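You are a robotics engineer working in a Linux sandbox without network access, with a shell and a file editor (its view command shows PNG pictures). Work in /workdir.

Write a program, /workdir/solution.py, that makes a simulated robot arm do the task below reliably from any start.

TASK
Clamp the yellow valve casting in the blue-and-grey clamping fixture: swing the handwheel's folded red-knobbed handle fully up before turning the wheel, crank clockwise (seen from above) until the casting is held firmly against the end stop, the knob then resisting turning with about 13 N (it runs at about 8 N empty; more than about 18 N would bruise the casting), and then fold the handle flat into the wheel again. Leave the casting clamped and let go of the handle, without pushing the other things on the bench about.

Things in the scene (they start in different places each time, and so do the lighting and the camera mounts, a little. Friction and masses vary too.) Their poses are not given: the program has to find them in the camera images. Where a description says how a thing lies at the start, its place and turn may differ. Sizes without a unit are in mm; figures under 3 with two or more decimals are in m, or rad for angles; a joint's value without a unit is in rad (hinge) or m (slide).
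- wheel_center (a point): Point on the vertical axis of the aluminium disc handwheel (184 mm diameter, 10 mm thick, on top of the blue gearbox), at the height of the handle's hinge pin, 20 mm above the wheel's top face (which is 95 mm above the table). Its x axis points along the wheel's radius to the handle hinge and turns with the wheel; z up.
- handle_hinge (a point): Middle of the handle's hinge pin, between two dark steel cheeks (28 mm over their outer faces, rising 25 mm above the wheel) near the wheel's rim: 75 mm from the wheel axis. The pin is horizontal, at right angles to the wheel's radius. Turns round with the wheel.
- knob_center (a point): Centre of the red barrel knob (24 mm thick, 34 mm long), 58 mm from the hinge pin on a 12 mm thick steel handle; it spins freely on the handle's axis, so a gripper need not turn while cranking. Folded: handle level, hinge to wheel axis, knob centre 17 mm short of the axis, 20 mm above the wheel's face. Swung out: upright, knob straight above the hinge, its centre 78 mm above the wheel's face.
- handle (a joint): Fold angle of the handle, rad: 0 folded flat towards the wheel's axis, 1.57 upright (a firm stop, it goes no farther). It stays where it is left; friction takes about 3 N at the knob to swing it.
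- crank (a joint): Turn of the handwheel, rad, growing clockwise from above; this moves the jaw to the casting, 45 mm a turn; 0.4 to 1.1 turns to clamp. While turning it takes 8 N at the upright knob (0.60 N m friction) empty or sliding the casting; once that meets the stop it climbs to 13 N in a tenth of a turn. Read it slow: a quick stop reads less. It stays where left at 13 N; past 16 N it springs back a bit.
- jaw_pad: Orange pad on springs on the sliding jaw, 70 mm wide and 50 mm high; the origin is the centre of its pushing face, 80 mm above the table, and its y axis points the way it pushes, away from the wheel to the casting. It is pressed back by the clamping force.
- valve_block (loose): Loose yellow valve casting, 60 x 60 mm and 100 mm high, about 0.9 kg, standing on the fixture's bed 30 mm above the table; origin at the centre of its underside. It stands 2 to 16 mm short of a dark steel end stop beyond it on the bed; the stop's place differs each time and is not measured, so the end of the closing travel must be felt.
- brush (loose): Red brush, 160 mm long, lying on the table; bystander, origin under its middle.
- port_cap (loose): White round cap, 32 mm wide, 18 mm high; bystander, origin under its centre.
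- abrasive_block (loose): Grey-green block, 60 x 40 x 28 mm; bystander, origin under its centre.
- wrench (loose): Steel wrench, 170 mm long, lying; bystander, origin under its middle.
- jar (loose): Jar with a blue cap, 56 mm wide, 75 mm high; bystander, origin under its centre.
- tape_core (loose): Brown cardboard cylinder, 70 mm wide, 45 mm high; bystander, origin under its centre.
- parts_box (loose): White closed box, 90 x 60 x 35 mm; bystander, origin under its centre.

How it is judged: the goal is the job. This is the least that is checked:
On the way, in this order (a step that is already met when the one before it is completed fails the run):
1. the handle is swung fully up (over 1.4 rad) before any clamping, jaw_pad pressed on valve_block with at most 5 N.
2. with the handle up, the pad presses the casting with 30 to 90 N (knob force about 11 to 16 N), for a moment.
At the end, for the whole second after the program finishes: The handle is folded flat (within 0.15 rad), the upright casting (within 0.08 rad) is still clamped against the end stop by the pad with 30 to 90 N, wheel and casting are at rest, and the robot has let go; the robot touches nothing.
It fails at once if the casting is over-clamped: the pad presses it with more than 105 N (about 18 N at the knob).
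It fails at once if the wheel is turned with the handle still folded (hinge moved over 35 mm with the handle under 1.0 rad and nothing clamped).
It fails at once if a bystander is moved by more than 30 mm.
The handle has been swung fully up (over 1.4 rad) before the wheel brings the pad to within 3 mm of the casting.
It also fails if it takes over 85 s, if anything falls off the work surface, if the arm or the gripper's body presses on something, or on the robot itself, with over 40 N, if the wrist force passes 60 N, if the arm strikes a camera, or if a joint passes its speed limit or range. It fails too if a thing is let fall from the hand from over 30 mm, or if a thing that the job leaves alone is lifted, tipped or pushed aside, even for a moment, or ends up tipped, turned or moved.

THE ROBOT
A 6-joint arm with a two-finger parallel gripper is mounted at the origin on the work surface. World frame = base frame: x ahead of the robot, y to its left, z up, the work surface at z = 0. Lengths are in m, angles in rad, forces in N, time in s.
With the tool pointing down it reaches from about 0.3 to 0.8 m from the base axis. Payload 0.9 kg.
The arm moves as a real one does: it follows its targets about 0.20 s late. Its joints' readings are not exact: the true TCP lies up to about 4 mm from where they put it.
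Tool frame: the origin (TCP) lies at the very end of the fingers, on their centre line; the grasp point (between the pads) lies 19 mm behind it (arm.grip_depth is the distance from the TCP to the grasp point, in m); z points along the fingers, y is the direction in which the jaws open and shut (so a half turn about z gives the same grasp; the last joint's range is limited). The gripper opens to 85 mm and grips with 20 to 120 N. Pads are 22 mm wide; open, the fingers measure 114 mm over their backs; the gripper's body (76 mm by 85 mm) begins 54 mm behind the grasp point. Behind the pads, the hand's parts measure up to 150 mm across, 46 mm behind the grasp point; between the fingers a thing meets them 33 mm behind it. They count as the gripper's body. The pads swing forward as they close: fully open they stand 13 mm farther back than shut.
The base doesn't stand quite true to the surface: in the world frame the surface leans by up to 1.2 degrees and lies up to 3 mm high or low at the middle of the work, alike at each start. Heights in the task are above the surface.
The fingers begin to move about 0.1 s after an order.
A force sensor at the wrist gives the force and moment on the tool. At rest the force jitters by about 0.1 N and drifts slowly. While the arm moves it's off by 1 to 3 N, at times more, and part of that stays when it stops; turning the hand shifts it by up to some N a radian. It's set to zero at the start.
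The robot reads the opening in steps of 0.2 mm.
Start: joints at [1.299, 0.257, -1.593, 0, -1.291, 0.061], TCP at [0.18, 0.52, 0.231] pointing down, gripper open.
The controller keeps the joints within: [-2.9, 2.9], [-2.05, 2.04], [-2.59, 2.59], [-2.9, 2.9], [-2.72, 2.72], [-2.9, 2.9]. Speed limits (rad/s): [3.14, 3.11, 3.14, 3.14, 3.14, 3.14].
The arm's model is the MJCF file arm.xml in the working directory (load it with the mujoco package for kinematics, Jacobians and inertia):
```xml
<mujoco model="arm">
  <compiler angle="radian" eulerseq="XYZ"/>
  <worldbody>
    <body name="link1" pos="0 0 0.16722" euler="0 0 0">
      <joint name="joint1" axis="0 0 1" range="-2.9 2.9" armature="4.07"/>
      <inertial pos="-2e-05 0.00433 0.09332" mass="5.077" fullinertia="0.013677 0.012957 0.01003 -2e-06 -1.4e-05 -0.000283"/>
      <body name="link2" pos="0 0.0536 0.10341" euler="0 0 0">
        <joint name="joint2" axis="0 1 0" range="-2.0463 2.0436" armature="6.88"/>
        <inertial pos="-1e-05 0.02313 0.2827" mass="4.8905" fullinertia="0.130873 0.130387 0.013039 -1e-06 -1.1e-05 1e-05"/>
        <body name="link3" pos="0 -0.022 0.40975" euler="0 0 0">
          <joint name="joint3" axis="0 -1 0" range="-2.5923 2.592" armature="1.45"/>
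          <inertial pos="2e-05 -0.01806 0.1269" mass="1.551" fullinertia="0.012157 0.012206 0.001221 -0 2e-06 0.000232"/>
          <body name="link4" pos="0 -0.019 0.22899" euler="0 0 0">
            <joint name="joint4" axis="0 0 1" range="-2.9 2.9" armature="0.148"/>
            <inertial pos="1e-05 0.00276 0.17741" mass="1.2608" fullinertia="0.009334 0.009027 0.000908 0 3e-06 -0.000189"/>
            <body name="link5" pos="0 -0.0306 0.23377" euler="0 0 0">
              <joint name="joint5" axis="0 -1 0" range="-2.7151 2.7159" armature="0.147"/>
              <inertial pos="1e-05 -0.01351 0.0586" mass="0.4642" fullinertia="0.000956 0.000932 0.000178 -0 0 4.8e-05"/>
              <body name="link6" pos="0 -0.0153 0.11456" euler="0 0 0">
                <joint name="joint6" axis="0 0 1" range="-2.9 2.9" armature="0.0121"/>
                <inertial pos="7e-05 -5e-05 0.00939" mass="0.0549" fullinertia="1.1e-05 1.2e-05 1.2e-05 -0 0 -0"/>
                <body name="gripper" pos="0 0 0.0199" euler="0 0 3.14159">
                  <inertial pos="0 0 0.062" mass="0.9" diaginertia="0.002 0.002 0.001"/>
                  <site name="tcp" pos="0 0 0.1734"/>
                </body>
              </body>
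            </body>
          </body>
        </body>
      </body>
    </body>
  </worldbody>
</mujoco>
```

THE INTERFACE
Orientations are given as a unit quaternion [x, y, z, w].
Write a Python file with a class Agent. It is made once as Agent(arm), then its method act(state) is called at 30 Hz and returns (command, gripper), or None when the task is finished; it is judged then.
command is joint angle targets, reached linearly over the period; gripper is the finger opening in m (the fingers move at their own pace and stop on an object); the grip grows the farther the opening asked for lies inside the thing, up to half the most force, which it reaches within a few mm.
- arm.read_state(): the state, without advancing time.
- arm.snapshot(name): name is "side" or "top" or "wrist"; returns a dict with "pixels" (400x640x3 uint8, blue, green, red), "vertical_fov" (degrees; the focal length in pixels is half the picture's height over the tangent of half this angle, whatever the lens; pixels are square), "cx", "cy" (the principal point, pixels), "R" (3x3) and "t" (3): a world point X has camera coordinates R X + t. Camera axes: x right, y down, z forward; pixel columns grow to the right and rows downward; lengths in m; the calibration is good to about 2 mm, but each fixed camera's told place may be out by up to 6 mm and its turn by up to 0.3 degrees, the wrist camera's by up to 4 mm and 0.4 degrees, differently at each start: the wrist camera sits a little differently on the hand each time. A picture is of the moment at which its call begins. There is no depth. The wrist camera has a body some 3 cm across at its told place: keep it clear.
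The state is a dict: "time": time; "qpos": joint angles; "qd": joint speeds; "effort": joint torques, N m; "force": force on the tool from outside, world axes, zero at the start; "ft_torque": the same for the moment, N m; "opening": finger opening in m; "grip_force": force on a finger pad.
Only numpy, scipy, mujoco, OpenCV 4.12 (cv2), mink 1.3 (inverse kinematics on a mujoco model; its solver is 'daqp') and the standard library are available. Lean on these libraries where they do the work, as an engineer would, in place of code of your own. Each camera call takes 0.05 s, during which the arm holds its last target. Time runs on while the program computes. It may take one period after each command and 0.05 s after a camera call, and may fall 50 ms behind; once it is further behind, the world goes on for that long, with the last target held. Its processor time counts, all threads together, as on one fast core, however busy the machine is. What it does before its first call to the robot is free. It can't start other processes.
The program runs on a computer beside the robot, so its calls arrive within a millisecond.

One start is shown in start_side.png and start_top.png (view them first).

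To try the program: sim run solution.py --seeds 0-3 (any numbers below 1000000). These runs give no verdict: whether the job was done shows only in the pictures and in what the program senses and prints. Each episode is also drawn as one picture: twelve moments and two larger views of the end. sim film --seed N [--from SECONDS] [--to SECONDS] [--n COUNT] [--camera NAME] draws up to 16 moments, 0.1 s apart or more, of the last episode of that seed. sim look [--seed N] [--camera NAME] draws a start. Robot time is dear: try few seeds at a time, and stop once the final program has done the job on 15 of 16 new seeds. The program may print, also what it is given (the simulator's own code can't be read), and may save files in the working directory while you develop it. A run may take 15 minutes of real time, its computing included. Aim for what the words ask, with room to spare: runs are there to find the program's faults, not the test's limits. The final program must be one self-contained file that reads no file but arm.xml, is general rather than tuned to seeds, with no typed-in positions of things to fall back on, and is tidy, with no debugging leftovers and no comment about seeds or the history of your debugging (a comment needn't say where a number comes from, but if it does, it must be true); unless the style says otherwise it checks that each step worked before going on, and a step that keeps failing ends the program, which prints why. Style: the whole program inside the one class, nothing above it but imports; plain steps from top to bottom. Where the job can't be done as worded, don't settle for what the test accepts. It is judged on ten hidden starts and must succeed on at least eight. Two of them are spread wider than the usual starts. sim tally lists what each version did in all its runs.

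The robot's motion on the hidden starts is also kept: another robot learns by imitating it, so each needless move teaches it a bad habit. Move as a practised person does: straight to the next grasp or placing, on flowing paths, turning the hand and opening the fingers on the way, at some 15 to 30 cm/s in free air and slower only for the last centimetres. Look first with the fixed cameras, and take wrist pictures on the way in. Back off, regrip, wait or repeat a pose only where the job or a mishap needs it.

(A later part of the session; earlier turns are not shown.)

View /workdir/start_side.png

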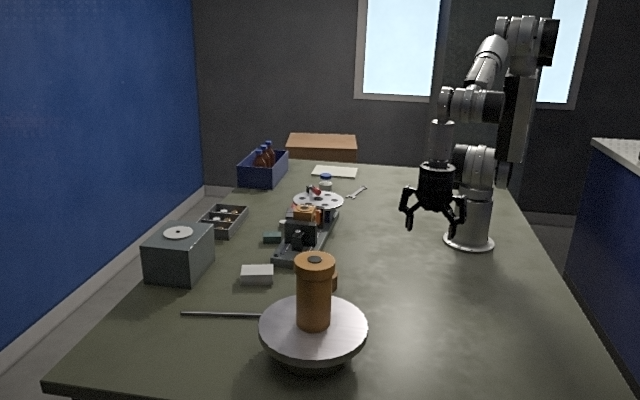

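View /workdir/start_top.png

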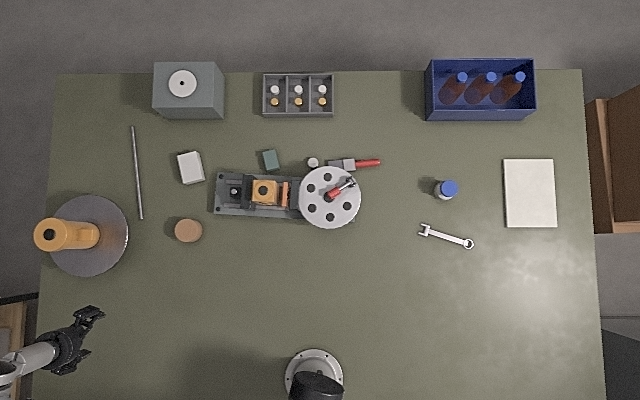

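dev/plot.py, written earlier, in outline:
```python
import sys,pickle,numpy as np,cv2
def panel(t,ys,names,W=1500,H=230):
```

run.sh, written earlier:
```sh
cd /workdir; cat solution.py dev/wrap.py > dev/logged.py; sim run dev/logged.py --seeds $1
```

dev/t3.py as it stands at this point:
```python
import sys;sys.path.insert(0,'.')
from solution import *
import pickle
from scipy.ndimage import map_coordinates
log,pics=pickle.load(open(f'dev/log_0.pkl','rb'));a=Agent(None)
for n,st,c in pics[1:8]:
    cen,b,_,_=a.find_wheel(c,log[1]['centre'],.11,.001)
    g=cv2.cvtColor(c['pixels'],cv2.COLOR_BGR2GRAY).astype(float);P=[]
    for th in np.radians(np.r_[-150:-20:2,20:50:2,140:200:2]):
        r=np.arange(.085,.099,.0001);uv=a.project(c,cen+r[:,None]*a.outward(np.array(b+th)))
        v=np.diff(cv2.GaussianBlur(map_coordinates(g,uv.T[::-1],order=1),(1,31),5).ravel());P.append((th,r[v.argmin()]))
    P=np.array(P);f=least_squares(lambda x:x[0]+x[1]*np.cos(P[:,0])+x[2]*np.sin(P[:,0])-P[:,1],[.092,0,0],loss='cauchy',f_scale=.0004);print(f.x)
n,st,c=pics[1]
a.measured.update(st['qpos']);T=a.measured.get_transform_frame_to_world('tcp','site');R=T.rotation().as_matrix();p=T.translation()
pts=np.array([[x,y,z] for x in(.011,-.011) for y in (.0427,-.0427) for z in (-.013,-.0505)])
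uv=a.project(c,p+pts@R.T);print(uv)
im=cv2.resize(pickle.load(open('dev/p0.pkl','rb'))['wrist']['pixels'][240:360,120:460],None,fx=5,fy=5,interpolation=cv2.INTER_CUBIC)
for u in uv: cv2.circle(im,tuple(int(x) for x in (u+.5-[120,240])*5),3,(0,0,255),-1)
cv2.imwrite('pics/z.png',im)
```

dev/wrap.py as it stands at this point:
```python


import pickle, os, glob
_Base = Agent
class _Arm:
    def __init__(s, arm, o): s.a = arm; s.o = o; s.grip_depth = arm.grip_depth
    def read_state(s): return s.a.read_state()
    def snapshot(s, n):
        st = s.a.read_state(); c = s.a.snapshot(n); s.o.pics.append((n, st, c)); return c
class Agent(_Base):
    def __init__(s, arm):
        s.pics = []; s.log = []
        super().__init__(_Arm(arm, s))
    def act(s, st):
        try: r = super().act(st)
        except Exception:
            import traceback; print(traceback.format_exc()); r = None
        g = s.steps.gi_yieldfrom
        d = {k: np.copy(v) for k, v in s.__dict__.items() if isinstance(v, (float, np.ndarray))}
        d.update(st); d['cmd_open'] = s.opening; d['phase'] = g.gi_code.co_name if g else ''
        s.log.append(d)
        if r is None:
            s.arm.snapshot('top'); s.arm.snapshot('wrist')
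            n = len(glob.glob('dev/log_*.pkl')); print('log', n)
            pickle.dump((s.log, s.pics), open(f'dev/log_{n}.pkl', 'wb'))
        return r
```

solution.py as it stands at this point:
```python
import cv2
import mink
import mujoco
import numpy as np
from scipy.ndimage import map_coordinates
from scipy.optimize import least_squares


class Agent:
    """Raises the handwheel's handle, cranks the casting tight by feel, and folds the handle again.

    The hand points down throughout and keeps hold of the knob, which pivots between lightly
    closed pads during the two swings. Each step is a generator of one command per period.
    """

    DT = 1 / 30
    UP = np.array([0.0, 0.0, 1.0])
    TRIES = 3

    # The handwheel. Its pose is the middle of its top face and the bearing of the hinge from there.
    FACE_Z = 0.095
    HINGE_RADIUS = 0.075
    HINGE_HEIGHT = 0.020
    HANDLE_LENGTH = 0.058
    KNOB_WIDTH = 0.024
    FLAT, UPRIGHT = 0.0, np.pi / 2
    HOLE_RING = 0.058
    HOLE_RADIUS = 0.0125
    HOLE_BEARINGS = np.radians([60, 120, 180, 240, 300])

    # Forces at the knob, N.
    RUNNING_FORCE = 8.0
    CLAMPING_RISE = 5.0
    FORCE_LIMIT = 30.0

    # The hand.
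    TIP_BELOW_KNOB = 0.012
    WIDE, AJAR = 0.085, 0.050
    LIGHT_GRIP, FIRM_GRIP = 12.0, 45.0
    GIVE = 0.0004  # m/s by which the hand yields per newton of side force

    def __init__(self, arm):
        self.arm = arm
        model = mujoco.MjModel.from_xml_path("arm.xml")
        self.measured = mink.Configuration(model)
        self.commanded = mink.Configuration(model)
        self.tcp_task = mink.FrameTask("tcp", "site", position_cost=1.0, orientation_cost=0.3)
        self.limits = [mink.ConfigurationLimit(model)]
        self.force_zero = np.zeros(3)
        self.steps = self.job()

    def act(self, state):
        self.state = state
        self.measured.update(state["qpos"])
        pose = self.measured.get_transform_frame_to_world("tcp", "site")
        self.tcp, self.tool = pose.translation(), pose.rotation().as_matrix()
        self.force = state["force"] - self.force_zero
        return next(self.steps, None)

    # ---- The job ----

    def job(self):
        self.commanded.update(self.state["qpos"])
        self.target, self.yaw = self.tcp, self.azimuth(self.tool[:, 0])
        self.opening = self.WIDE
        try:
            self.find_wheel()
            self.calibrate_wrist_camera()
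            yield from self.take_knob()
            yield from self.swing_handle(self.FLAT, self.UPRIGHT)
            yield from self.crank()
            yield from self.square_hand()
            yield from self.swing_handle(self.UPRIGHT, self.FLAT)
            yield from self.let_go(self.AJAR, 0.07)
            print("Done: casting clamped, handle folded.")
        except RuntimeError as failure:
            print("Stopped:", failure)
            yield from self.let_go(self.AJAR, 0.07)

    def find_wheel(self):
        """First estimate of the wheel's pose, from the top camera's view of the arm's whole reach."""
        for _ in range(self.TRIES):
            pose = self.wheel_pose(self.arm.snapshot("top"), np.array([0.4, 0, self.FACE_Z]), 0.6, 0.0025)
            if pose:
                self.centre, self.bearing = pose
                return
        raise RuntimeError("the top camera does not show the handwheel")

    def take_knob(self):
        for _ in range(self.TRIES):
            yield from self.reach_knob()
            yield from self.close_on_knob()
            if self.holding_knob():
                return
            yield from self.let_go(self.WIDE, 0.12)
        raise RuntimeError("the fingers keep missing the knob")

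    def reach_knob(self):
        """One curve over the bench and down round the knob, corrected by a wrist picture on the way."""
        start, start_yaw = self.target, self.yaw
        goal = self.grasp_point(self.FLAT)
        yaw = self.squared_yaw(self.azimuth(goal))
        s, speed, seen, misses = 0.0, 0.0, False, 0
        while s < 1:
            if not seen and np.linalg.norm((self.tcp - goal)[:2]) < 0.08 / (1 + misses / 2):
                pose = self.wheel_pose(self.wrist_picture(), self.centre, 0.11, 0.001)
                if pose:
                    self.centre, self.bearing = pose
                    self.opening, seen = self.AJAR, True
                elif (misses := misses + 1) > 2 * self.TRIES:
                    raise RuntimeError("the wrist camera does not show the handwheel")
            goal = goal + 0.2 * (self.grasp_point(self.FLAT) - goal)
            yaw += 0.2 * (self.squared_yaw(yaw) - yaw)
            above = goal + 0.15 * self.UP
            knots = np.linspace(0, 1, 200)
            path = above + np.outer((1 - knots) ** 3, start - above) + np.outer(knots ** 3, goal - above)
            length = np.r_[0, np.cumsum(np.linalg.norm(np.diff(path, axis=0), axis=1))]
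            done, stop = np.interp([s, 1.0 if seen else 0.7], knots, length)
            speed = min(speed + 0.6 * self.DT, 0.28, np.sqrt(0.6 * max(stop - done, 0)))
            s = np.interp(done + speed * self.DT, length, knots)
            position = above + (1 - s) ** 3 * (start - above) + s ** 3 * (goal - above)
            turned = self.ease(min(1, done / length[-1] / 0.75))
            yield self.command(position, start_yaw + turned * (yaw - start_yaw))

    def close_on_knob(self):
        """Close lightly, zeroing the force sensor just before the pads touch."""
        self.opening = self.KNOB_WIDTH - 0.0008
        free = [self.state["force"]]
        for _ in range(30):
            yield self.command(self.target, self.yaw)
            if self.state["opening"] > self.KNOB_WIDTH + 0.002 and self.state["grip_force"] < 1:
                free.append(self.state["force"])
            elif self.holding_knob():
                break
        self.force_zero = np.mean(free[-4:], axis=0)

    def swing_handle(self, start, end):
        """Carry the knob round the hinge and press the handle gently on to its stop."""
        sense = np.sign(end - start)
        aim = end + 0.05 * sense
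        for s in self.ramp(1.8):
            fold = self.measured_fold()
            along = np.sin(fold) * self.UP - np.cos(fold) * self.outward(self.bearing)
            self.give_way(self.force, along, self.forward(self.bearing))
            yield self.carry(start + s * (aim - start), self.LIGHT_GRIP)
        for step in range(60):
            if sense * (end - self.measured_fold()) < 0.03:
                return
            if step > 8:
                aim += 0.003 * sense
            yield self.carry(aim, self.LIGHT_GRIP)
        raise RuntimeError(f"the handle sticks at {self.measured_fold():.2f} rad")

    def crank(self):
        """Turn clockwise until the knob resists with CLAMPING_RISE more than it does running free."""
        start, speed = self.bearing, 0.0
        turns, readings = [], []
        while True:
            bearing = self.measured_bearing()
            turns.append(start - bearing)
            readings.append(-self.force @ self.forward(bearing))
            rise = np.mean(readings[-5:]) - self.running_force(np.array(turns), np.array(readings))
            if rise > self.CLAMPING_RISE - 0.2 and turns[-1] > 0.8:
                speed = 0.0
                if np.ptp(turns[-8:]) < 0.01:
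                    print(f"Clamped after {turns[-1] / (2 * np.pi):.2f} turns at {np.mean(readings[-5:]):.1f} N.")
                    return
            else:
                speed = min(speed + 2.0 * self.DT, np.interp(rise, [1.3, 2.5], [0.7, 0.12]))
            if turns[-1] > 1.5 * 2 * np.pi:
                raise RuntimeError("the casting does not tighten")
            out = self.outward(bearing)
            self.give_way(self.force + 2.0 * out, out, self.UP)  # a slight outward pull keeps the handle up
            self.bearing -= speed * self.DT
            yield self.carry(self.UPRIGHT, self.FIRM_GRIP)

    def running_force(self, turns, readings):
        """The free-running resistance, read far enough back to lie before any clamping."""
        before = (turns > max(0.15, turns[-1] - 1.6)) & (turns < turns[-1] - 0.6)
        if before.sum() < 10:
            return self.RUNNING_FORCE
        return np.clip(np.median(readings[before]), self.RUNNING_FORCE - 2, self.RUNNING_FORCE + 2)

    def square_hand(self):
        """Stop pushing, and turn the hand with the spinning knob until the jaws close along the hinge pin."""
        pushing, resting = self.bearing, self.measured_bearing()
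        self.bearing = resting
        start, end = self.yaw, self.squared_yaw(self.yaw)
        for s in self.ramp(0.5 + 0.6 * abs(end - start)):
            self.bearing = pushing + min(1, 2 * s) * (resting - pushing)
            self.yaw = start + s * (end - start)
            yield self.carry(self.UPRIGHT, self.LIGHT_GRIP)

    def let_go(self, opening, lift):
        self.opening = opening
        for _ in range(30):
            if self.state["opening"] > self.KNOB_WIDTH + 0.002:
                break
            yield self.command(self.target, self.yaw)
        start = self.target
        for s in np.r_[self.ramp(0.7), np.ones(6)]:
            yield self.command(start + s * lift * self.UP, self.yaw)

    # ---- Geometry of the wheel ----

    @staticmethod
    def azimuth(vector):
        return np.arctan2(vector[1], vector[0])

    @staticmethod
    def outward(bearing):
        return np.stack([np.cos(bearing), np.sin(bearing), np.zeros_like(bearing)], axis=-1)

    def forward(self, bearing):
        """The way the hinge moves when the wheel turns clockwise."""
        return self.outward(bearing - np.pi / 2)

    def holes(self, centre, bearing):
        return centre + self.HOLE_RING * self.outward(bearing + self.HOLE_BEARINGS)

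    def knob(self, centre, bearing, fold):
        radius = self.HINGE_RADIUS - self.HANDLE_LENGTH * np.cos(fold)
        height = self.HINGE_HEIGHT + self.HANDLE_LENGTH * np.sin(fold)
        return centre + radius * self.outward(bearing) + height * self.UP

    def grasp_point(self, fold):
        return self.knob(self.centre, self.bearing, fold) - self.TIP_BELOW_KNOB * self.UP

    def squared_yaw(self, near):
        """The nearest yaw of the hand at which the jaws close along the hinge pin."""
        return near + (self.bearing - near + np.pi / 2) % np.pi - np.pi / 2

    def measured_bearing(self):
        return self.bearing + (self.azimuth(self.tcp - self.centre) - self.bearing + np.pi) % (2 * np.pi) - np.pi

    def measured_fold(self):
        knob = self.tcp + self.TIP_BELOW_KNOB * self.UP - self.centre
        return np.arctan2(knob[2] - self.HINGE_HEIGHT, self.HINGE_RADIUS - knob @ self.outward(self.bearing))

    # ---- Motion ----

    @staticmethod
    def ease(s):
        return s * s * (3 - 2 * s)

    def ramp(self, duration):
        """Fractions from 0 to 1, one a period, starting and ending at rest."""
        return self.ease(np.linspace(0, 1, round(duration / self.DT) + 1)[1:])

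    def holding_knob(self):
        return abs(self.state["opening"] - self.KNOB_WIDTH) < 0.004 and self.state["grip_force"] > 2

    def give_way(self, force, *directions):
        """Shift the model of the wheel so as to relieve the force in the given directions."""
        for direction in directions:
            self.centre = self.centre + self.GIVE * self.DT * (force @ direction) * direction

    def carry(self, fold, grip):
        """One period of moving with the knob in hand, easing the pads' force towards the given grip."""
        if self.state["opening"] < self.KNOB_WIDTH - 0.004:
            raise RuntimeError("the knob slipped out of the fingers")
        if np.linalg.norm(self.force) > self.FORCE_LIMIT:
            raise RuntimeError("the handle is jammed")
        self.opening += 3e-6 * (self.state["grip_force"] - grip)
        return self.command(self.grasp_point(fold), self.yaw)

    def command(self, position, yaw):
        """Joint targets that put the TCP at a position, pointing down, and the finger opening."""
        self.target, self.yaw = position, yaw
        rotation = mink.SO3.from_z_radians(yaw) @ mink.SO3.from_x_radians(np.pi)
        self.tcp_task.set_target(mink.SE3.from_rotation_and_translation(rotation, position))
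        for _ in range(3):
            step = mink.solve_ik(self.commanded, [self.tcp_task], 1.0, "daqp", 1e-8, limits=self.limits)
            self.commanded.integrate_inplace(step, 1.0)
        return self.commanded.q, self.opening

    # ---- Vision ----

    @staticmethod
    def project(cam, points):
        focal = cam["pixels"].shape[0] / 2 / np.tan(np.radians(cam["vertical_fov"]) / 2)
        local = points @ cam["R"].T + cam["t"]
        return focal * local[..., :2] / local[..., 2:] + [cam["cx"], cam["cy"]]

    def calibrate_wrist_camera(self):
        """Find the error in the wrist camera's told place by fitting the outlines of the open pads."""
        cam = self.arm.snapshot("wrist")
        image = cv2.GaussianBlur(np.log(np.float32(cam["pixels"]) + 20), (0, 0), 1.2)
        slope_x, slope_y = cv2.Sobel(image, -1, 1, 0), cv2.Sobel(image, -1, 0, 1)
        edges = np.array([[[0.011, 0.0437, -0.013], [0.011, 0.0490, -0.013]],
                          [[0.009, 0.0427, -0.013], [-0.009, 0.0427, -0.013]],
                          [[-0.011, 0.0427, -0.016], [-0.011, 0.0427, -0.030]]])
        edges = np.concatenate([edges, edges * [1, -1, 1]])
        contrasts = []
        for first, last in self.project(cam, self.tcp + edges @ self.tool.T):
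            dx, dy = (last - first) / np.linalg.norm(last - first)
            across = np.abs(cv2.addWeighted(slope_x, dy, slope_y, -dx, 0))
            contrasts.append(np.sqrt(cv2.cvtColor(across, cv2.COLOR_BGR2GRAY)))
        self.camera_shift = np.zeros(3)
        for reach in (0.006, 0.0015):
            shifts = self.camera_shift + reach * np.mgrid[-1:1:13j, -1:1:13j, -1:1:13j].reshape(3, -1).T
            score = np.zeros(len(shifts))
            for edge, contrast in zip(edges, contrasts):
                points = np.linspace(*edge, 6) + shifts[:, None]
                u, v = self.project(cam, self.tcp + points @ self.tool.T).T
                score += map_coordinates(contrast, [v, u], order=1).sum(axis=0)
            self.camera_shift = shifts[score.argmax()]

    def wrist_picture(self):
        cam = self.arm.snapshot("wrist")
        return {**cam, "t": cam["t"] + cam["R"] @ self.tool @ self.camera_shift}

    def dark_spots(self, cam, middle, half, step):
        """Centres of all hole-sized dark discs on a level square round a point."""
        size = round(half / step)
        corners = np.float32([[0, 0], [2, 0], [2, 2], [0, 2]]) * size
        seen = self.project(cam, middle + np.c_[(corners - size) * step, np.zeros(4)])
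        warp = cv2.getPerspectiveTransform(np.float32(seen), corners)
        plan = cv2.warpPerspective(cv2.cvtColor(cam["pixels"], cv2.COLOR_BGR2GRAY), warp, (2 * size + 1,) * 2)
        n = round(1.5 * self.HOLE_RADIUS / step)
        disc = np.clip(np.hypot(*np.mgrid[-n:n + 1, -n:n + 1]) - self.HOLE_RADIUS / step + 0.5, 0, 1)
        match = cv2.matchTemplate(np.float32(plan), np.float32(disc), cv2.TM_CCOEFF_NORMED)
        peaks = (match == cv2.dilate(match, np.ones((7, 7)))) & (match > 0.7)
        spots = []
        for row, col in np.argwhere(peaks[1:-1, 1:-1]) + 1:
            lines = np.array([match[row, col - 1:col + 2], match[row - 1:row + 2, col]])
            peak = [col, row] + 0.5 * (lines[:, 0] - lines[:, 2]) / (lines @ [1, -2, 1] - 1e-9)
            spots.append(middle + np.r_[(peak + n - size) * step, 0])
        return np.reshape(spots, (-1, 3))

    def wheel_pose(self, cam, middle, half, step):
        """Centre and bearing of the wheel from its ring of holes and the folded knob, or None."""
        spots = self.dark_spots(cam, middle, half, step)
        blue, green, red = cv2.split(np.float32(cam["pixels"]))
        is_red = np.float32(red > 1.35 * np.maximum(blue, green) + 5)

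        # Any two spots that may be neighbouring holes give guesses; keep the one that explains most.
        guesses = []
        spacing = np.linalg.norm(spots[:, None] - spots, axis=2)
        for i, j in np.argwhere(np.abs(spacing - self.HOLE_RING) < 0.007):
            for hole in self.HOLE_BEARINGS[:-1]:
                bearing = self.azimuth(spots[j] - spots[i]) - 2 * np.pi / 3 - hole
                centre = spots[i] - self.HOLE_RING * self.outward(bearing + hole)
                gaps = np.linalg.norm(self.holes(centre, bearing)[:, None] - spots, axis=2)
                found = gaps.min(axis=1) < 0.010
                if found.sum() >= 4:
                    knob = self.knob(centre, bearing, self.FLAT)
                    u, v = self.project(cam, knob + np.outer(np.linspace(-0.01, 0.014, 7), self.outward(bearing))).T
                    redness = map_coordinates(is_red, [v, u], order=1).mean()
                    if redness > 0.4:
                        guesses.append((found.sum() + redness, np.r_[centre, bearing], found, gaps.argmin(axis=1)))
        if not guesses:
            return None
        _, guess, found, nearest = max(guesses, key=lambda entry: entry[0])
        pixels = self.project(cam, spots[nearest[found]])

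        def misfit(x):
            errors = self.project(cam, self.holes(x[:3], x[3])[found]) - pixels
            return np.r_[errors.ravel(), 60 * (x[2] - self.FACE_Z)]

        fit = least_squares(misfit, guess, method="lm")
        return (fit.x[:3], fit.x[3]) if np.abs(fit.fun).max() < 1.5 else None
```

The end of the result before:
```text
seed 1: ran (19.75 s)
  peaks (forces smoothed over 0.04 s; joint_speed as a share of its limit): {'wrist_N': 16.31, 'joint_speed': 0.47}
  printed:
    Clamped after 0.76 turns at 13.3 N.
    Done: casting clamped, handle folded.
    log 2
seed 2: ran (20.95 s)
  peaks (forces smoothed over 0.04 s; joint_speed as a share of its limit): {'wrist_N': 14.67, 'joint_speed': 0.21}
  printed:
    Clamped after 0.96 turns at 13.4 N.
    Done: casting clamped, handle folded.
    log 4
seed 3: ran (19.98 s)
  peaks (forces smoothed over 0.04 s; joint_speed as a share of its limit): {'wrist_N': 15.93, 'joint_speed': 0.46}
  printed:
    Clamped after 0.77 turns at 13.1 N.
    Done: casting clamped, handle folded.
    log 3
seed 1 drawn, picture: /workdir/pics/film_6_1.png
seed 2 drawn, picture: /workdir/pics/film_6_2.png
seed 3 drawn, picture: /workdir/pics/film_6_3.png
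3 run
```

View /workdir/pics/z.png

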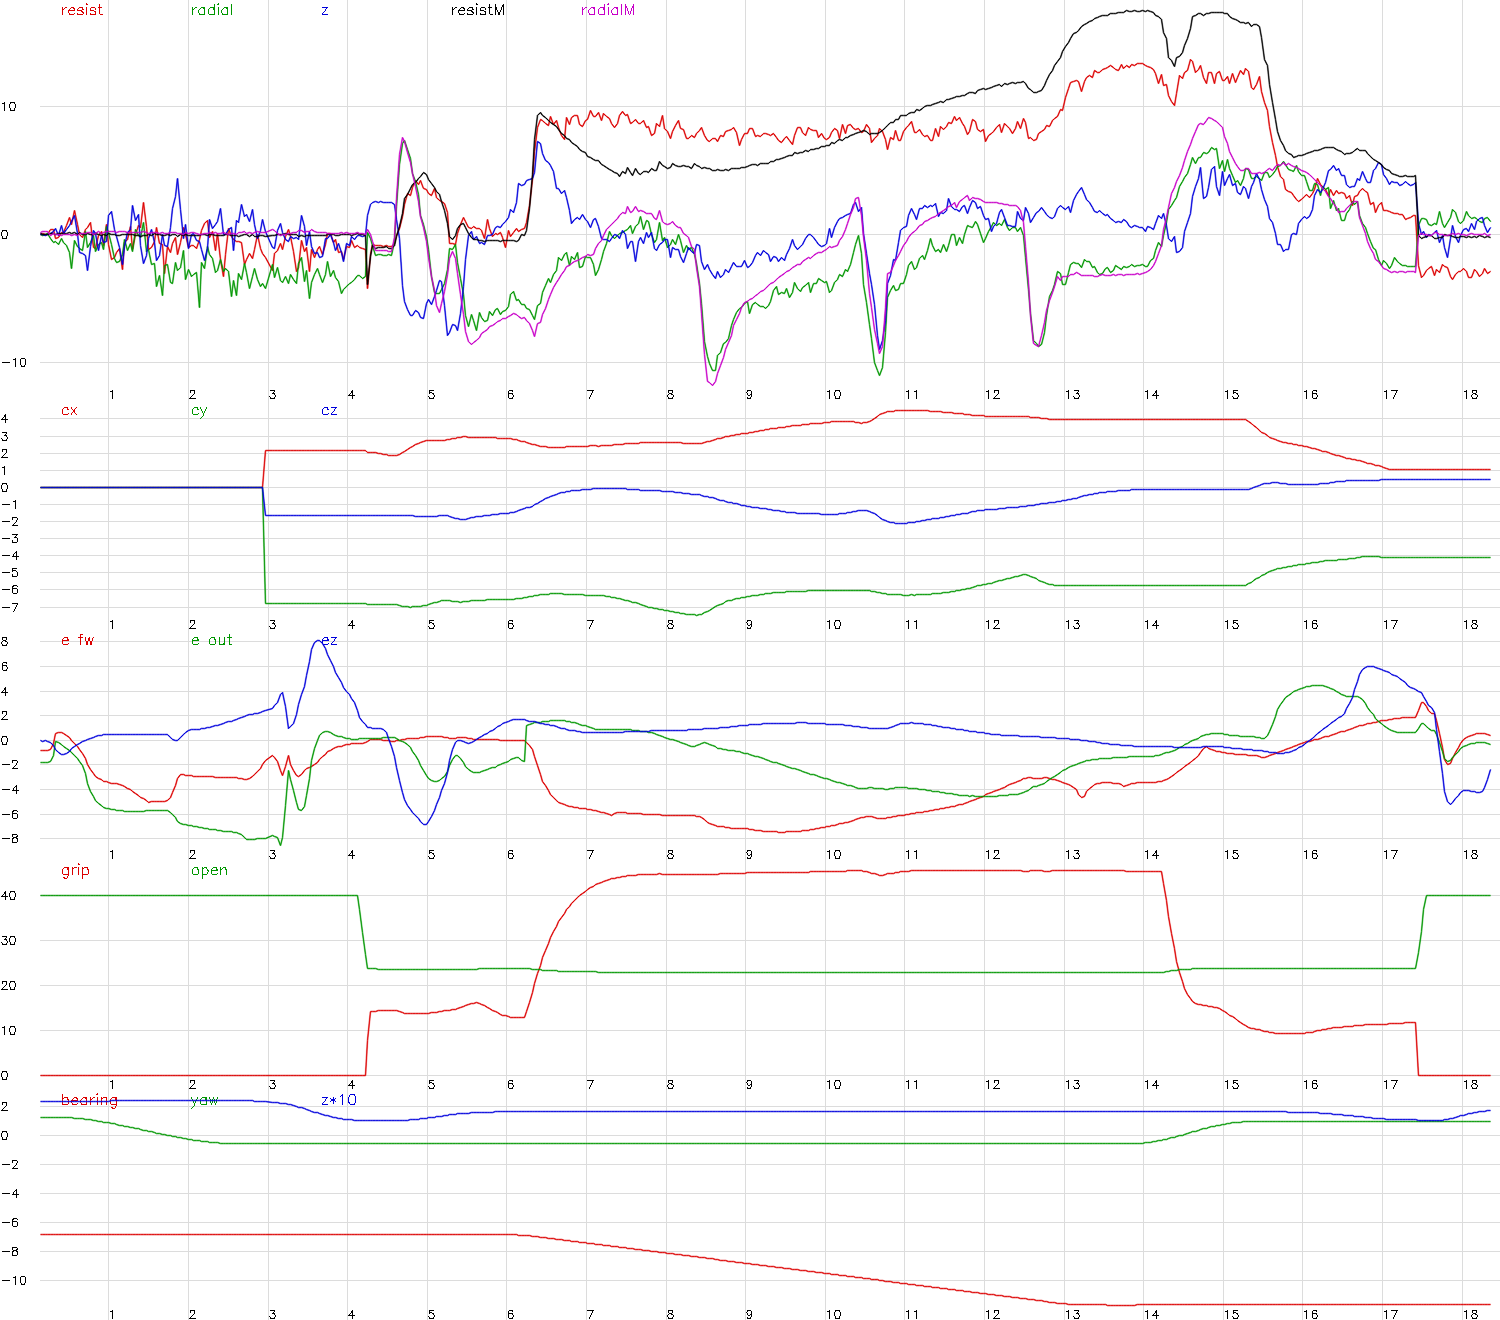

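```bash
cd /workdir; cat > dev/ana.py <<'E'
import sys;sys.path.insert(0,'dev');sys.path.insert(0,'.')
from plot import *
from solution import *
np.set_printoptions(precision=2,suppress=True,linewidth=200)
a=Agent(None);P=[];ims=[]
def fold_fit(c,cen,b):
    B,G,R=cv2.split(np.float32(c['pixels']));red=(R>1.35*np.maximum(B,G)+5)
    u=a.project(c,a.knob(cen,b,0));yy,xx=np.mgrid[:400,:640];red&=np.hypot(xx-u[0],yy-u[1])<55
    pts=np.argwhere(red)[:,::-1].astype(float);o=a.outward(b);f=a.forward(b)
    d=a.project(c,a.knob(cen,b,0)+.01*o)-u;d/=np.linalg.norm(d);w=(pts-u)@d;res=[]
    for fo in (0,.15):
        ax=np.sin(fo)*a.UP-np.cos(fo)*o;n=np.cross(ax,f);th=np.linspace(0,6.28,40)[:,None]
        q=np.concatenate([a.knob(cen,b,fo)+s*.017*ax+.012*(np.cos(th)*f+np.sin(th)*n) for s in(-1,1)]);e=(a.project(c,q)-u)@d;res.append([e.min(),e.max()])
    return np.percentile(w,[.3,99.7]),np.array(res).ravel()
for n in sys.argv[1:]:
    L,p=load(n);ph=L['phase'];k=np.nonzero(ph=='crank')[0];t=L['time']
    r=L['tcp']-L['centre'];b=L['bearing']+(np.arctan2(r[:,1],r[:,0])-L['bearing']+np.pi)%(2*np.pi)-np.pi
    F=L['force']-L['force_zero'];res=-(F*a.forward(b)).sum(1);turn=b[k[0]]-b
    kk=k[turn[k]>turn[k[-1]]-1.6];x=turn[kk]
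    f=least_squares(lambda v:v[0]+v[1]*np.maximum(0,x-v[2])-res[kk],[8,12,x[-1]-.4]).x
    c=dict(p[-1][2]);c['t']=c['t']+c['R']@L['tool'][-1]@L['camera_shift'][0];i0=np.nonzero(ph=='swing_handle')[0][0]
    sp=a.dark_spots(c,L['centre'][i0],.11,.001);H=a.holes(L['centre'][i0],b[k[-1]]);g=np.linalg.norm(H[:,None]-sp,axis=2);ok=g.min(1)<.014;px=a.project(c,sp[g.argmin(1)[ok]])
    v=least_squares(lambda x:np.r_[(a.project(c,a.holes(x[:3],x[3])[ok])-px).ravel(),300*(x[2]-L['centre'][i0][2])],np.r_[L['centre'][i0],b[k[-1]]]).x
    q=np.abs(L['qd']);
    print(n,'base %.1f slope %.1f past knee %.2f end %.1f'%(f[0],f[1],x[-1]-f[2],res[k[-5:]].mean()),'| extra turn by vision %.3f'%(b[k[-1]]-v[3]),ok.sum(),'| knob',*fold_fit(c,v[:3],v[3]),'| shift',L['camera_shift'][0]*1e3,'minTCP %.1f'%((L['tcp'][:,2].min()-L['centre'][i0][2])*1e3),'npics',len(p)-2,'qd',q.max().round(2),q.max(0).argmax(),t[q.max(1).argmax()].round(1))
    P.append(panel(turn[k],[res[k],(F*a.outward(b)).sum(1)[k]*.25+4],[n,'rad/4+4'],W=750,H=200));ims.append(cv2.getRectSubPix(c['pixels'],(250,200),tuple(a.project(c,v[:3]+.02*a.outward(v[3])))))
P=[np.hstack(x) for x in zip(P,ims)]
if len(P)%2:P.append(P[0]*0)
cv2.imwrite('pics/z.png',np.vstack([np.hstack(P[i:i+2]) for i in range(0,len(P),2)]))
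E
python dev/ana.py 1 2 3 4
```

View /workdir/pics/z.png

```text
1 base 8.3 slope 14.7 past knee 0.46 end 15.0 | extra turn by vision -0.008 4 | knob [-29.61  20.06] [-28.45  26.87 -31.13  23.19] | shift [-3.    0.75 -2.75] minTCP 7.6 npics 3 qd 0.8 0 1.7
2 base 8.2 slope 12.9 past knee 0.39 end 13.3 | extra turn by vision -0.010 3 | knob [-33.93  22.41] [-33.07  31.01 -37.59  26.41] | shift [-3.   -3.25 -1.75] minTCP 9.0 npics 3 qd 1.47 5 14.8
3 base 7.8 slope 13.4 past knee 0.39 end 13.2 | extra turn by vision -0.018 3 | knob [-32.06  26.55] [-33.41  31.31 -37.89  26.71] | shift [-1.   -0.25 -3.  ] minTCP 6.4 npics 3 qd 1.46 5 15.2
4 base 8.2 slope 14.2 past knee 0.36 end 13.4 | extra turn by vision -0.041 3 | knob [-32.24  22.68] [-32.97  30.94 -37.57  26.29] | shift [-4.25  0.   -0.25] minTCP 8.3 npics 3 qd 0.67 0 1.9
```

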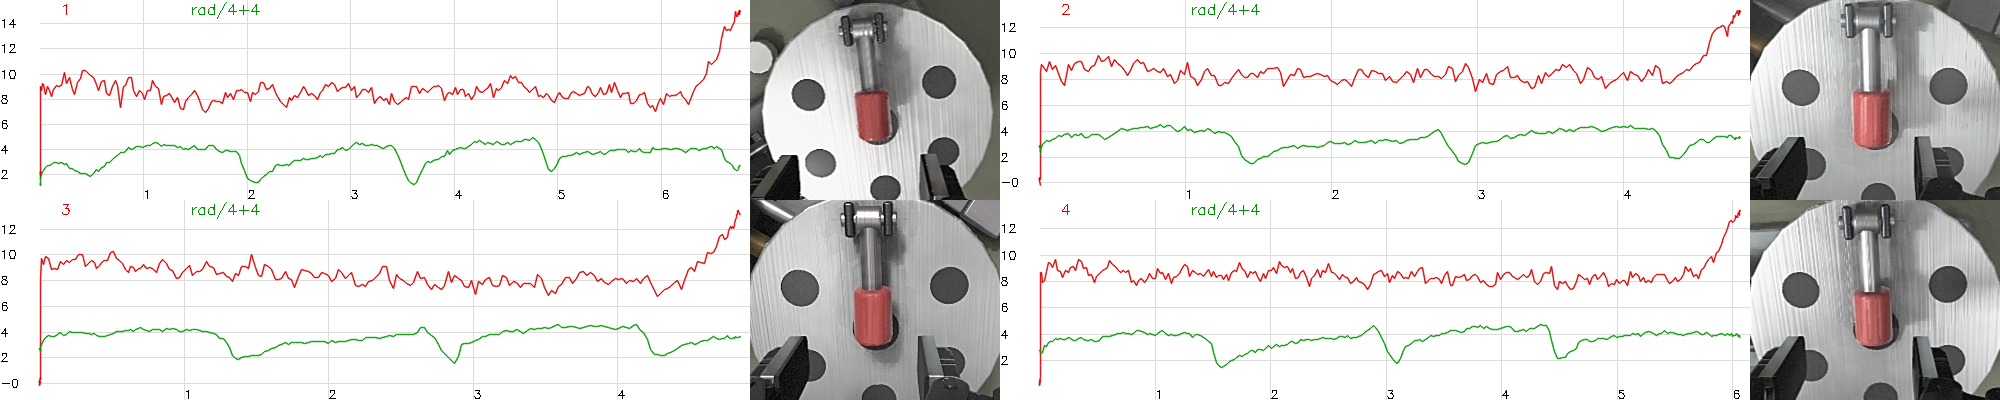

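```bash
cd /workdir; cat > dev/t6.py <<'E'
import sys;args=sys.argv[1:];sys.argv=sys.argv[:1]
exec(open('dev/ana.py').read().split('for n in sys.argv')[0])
log,pics=pickle.load(open('dev/log_0.pkl','rb'));c=pics[-4][2]
cen,b=a.wheel_pose(c,log[1]['centre'],.11,.001);print('control',fold_fit(c,cen,b))
P=[]
for n in args:
    L,p=load(n);t=L['time'];o=a.outward(L['bearing']);k=L['tcp']+[0,0,.012]-L['centre'];fo=np.arctan2(k[:,2]-.02,.075-(k*o).sum(1))
    F=L['force']-L['force_zero'];tan=np.cos(fo)[:,None]*a.UP+np.sin(fo)[:,None]*o;ft=(F*tan).sum(1)
    ph=L['phase'];s=np.nonzero(ph=='swing_handle')[0];cr=np.nonzero(ph=='crank')[0]
    P.append(np.hstack([panel(t[i],[ft[i],fo[i]*10,L['grip_force'][i],(F*a.forward(L['bearing'])).sum(1)[i]],['swing F','fold*10','grip','fw'],W=750,H=300) for i in (np.arange(s[0]-5,cr[0]+10),np.arange(cr[-1],len(t)))]))
cv2.imwrite('pics/z.png',np.vstack(P))
E
python dev/t6.py 2 3 4
```

View /workdir/pics/z.png

```text
control (array([-32.71,  20.99]), array([-31.86,  29.96, -36.44,  25.36]))
```

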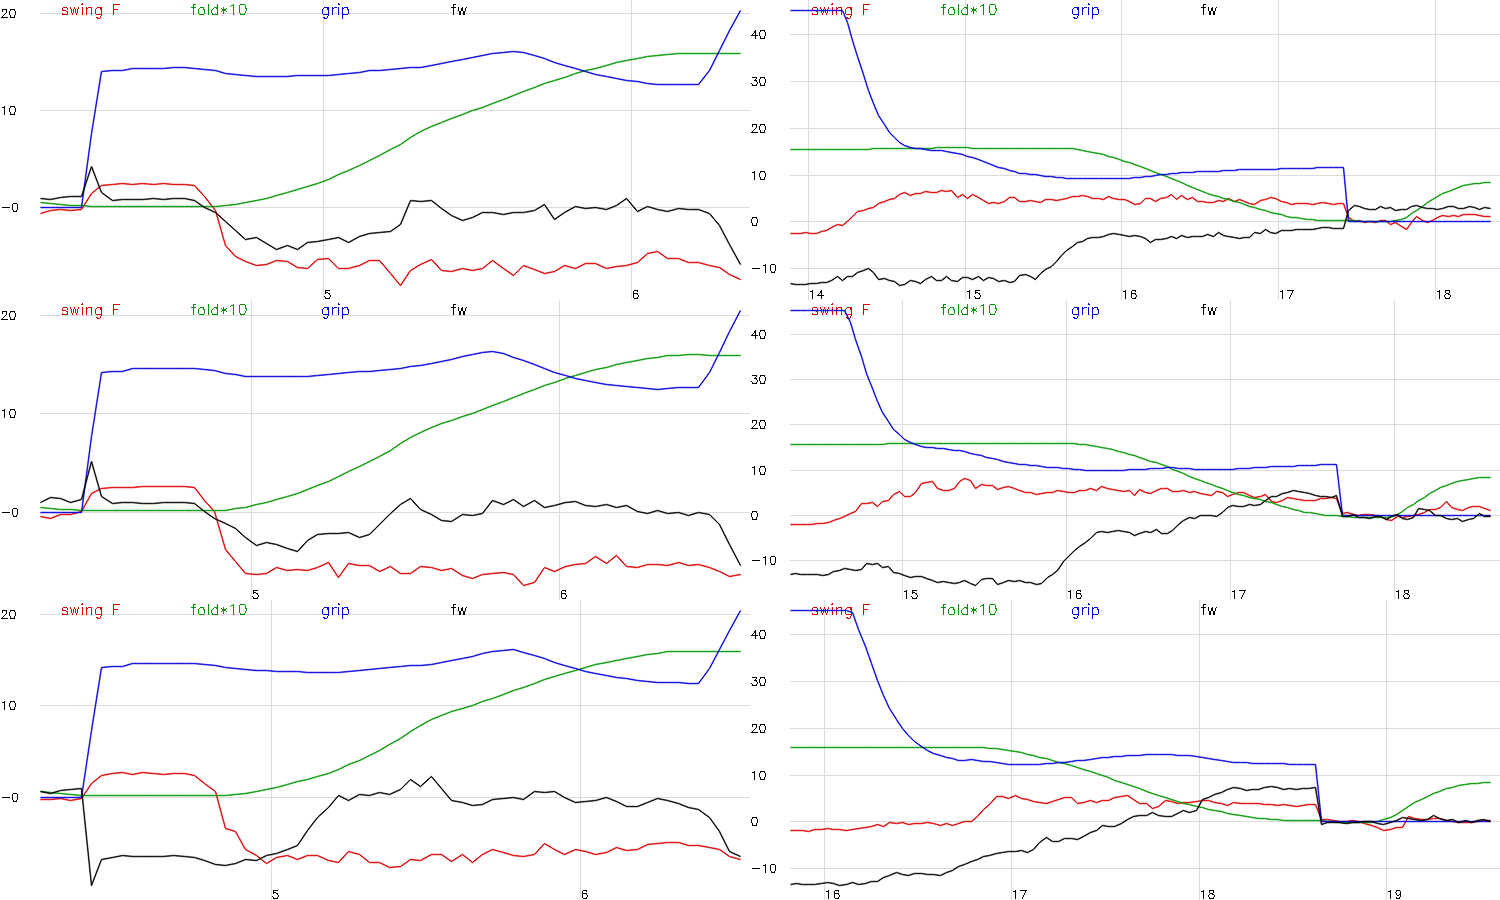

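```bash
cd /workdir; python - <<'E'
s=open('solution.py').read()
a=s.index('    def swing_handle');b=s.index('    def crank')
s=s[:a]+'''    def swing_handle(self, start, end):
        """Carry the knob round the hinge, then creep on until the handle is felt to meet its stop."""
        sense = np.sign(end - start)
        swing = self.ramp(1.8)
        creep = 0.2 * self.DT * np.arange(len(swing) + 45)
        travel = (abs(end - start) - creep[len(swing)] + 0.05) * np.r_[swing, np.ones(45)] + creep
        pushes = []
        for angle in travel:
            fold, out = self.measured_fold(), self.outward(self.bearing)
            along = np.sin(fold) * self.UP - np.cos(fold) * out
            raising = np.cos(fold) * self.UP + np.sin(fold) * out
            pushes.append(-sense * self.force @ raising)
            remaining = sense * (end - fold)
            if remaining < -0.07 or remaining < 0.1 and np.mean(pushes[-3:]) > np.median(pushes[-30:]) + 2.5:
                return
            self.give_way(self.force, along, self.forward(self.bearing))
            yield self.carry(start + sense * angle, self.LIGHT_GRIP)
        raise RuntimeError(f"the handle sticks at {self.measured_fold():.2f} rad")

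'''+s[b:]
s=s.replace('''            self.yaw = start + s * (end - start)
''','''            self.yaw = start + s * (end - start)
            self.give_way(self.force, self.forward(self.bearing), self.UP)
''')
s=s.replace('''        self.opening = opening
        for _ in range(30):
''','''        """Stop pressing, open the fingers and rise clear."""
        self.target, self.opening = self.tcp, opening
        for _ in range(30):
''')
s=s.replace("0.5 + 0.6 * abs","0.5 + 0.7 * abs")
open('solution.py','w').write(s)
E
sed -i "s/n = len(glob.glob('dev\/log_\*.pkl'));/n = 'r%06d' % int.from_bytes(os.urandom(2),'big');/" dev/wrap.py
sh dev/run.sh 4-6 | tee dev/out; N=$(grep -o 'r[0-9]\{6\}' dev/out); python dev/ana.py $N; python dev/t6.py $N
```

View /workdir/pics/z.png

```text
seed 4: ran (20.82 s)
  peaks (forces smoothed over 0.04 s; joint_speed as a share of its limit): {'wrist_N': 17.33, 'joint_speed': 0.42}
  printed:
    Clamped after 0.76 turns at 13.2 N.
    Done: casting clamped, handle folded.
    log r036132
seed 5: ran (20.58 s)
  peaks (forces smoothed over 0.04 s; joint_speed as a share of its limit): {'wrist_N': 16.1, 'joint_speed': 0.36}
  printed:
    Clamped after 0.84 turns at 13.7 N.
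    Done: casting clamped, handle folded.
    log r021172
seed 6: ran (20.72 s)
  peaks (forces smoothed over 0.04 s; joint_speed as a share of its limit): {'wrist_N': 22.63, 'joint_speed': 0.43}
  printed:
    Clamped after 0.74 turns at 13.6 N.
    Done: casting clamped, handle folded.
    log r010788
seed 4 drawn, picture: /workdir/pics/film_9_4.png
seed 5 drawn, picture: /workdir/pics/film_9_5.png
seed 6 drawn, picture: /workdir/pics/film_9_6.png
3 run
r036132 base 8.1 slope 11.1 past knee 0.46 end 13.2 | extra turn by vision -0.046 3 | knob [-27.71  20.82] [-31.77  29.85 -35.76  25.51] | shift [-0.75 -0.75  2.5 ] minTCP 8.1 npics 3 qd 1.33 5 15.9
r021172 base 8.6 slope 12.9 past knee 0.40 end 13.7 | extra turn by vision -0.063 3 | knob [-30.18  24.04] [-31.94  30.   -35.87  25.68] | shift [1.75 0.5  0.5 ] minTCP 9.0 npics 3 qd 1.14 5 15.7
r010788 base 8.2 slope 12.7 past knee 0.42 end 13.6 | extra turn by vision -0.043 5 | knob [-25.3  40.1] [-31.04  33.1  -27.45  41.15] | shift [-1.25  0.75 -4.25] minTCP 8.0 npics 3 qd 1.36 5 15.2
control (array([-32.71,  20.99]), array([-31.86,  29.96, -36.44,  25.36]))
```

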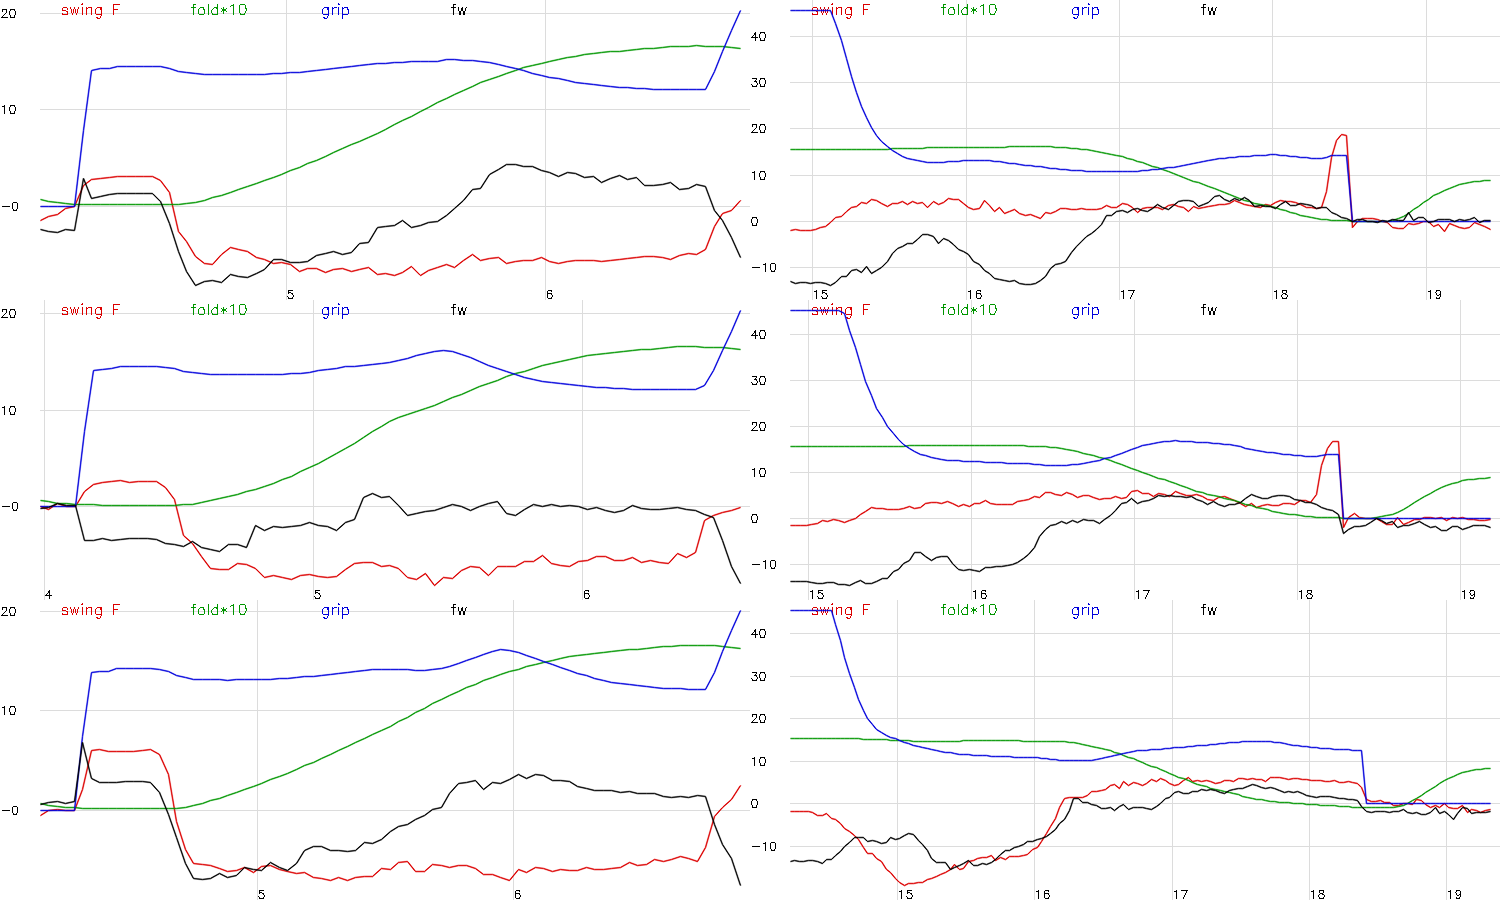

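```bash
cd /workdir; cat > dev/t7.py <<'E'
import sys;args=sys.argv[1:];sys.argv=sys.argv[:1]
exec(open('dev/ana.py').read().split('for n in sys.argv')[0])
for n in args:
    L,p=load(n);ph=L['phase'];k=np.nonzero(ph=='crank')[0];i0=np.nonzero(ph=='swing_handle')[0][0];c=L['centre'][i0];b0=L['bearing'][i0]
    R=np.array([a.outward(b0),a.forward(b0),a.UP]);q=(L['tcp'][k]-c)@R.T*1e3
    f=least_squares(lambda x:np.hypot(*(q[40:,:2]-x[:2]).T)-x[2],[0,0,75])
    print(n,'circle',f.x,'adapted',R@(L['centre'][k[-1]]-c)*1e3,'z',q[0,2],q[-1,2],'r',np.hypot(*q[:120:10,:2].T), 'yaw',L['yaw'][-1]-L['yaw'][i0])
E
python dev/t7.py 1 2 3 4 $(grep -o 'r[0-9]\{6\}' dev/out); sim film --seed 6 --from 4.2 --to 19.2 --n 16 --camera wrist
```

View /workdir/pics/film_9_6.png

```text
1 circle [ 3.4  -0.61 74.22] adapted [ 1.59 -1.69 -3.63] z 65.62587604035221 66.15044950221265 r [74.53 74.54 73.93 74.32 74.91 75.   74.81 74.28 73.57 72.83 71.93 71.08] yaw -0.5722879259030265
2 circle [ 4.38 -0.6  74.3 ] adapted [ 1.   -1.97  1.51] z 67.67082352407148 66.97554660789174 r [74.59 76.82 76.55 75.95 75.74 75.84 75.51 75.14 74.66 73.31 72.18 71.19] yaw 1.4850801524285568
3 circle [ 4.02 -0.27 74.34] adapted [ 0.29 -1.    1.18] z 67.86529425299355 67.18115541298323 r [74.93 77.14 76.8  76.35 76.05 76.05 75.92 75.55 75.52 74.22 73.13 72.14] yaw 1.4402397380000431
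4 circle [ 3.83 -1.76 74.44] adapted [ 0.81 -4.12 -0.81] z 67.49755249195636 67.66901185639907 r [74.87 76.98 76.58 75.82 75.24 74.8  74.39 73.74 73.6  72.44 71.49 70.78] yaw 0.22588994597558631
r036132 circle [ 5.21 -0.36 74.69] adapted [ 3.02 -1.86  0.35] z 66.7618356450008 66.2638335037072 r [78.79 78.38 76.64 76.54 77.03 77.48 76.56 75.66 74.71 73.63 72.54 71.66] yaw 1.504833070466149
r021172 circle [ 5.33 -0.78 74.67] adapted [ 1.9  -3.11  1.25] z 67.81087699036722 67.16081657607812 r [80.17 79.88 79.28 78.66 78.07 77.3  76.32 75.16 74.16 73.07 71.8  70.76] yaw 1.0054167286705429
r010788 circle [ 5.55  0.13 74.31] adapted [ 4.55 -1.37  1.47] z 67.25485201083667 66.83477262723547 r [78.05 77.41 75.99 76.12 76.6  77.69 76.89 76.   75.   73.75 72.42 71.56] yaw -1.5071201722703336
picture: /workdir/pics/part_1_6.png
```

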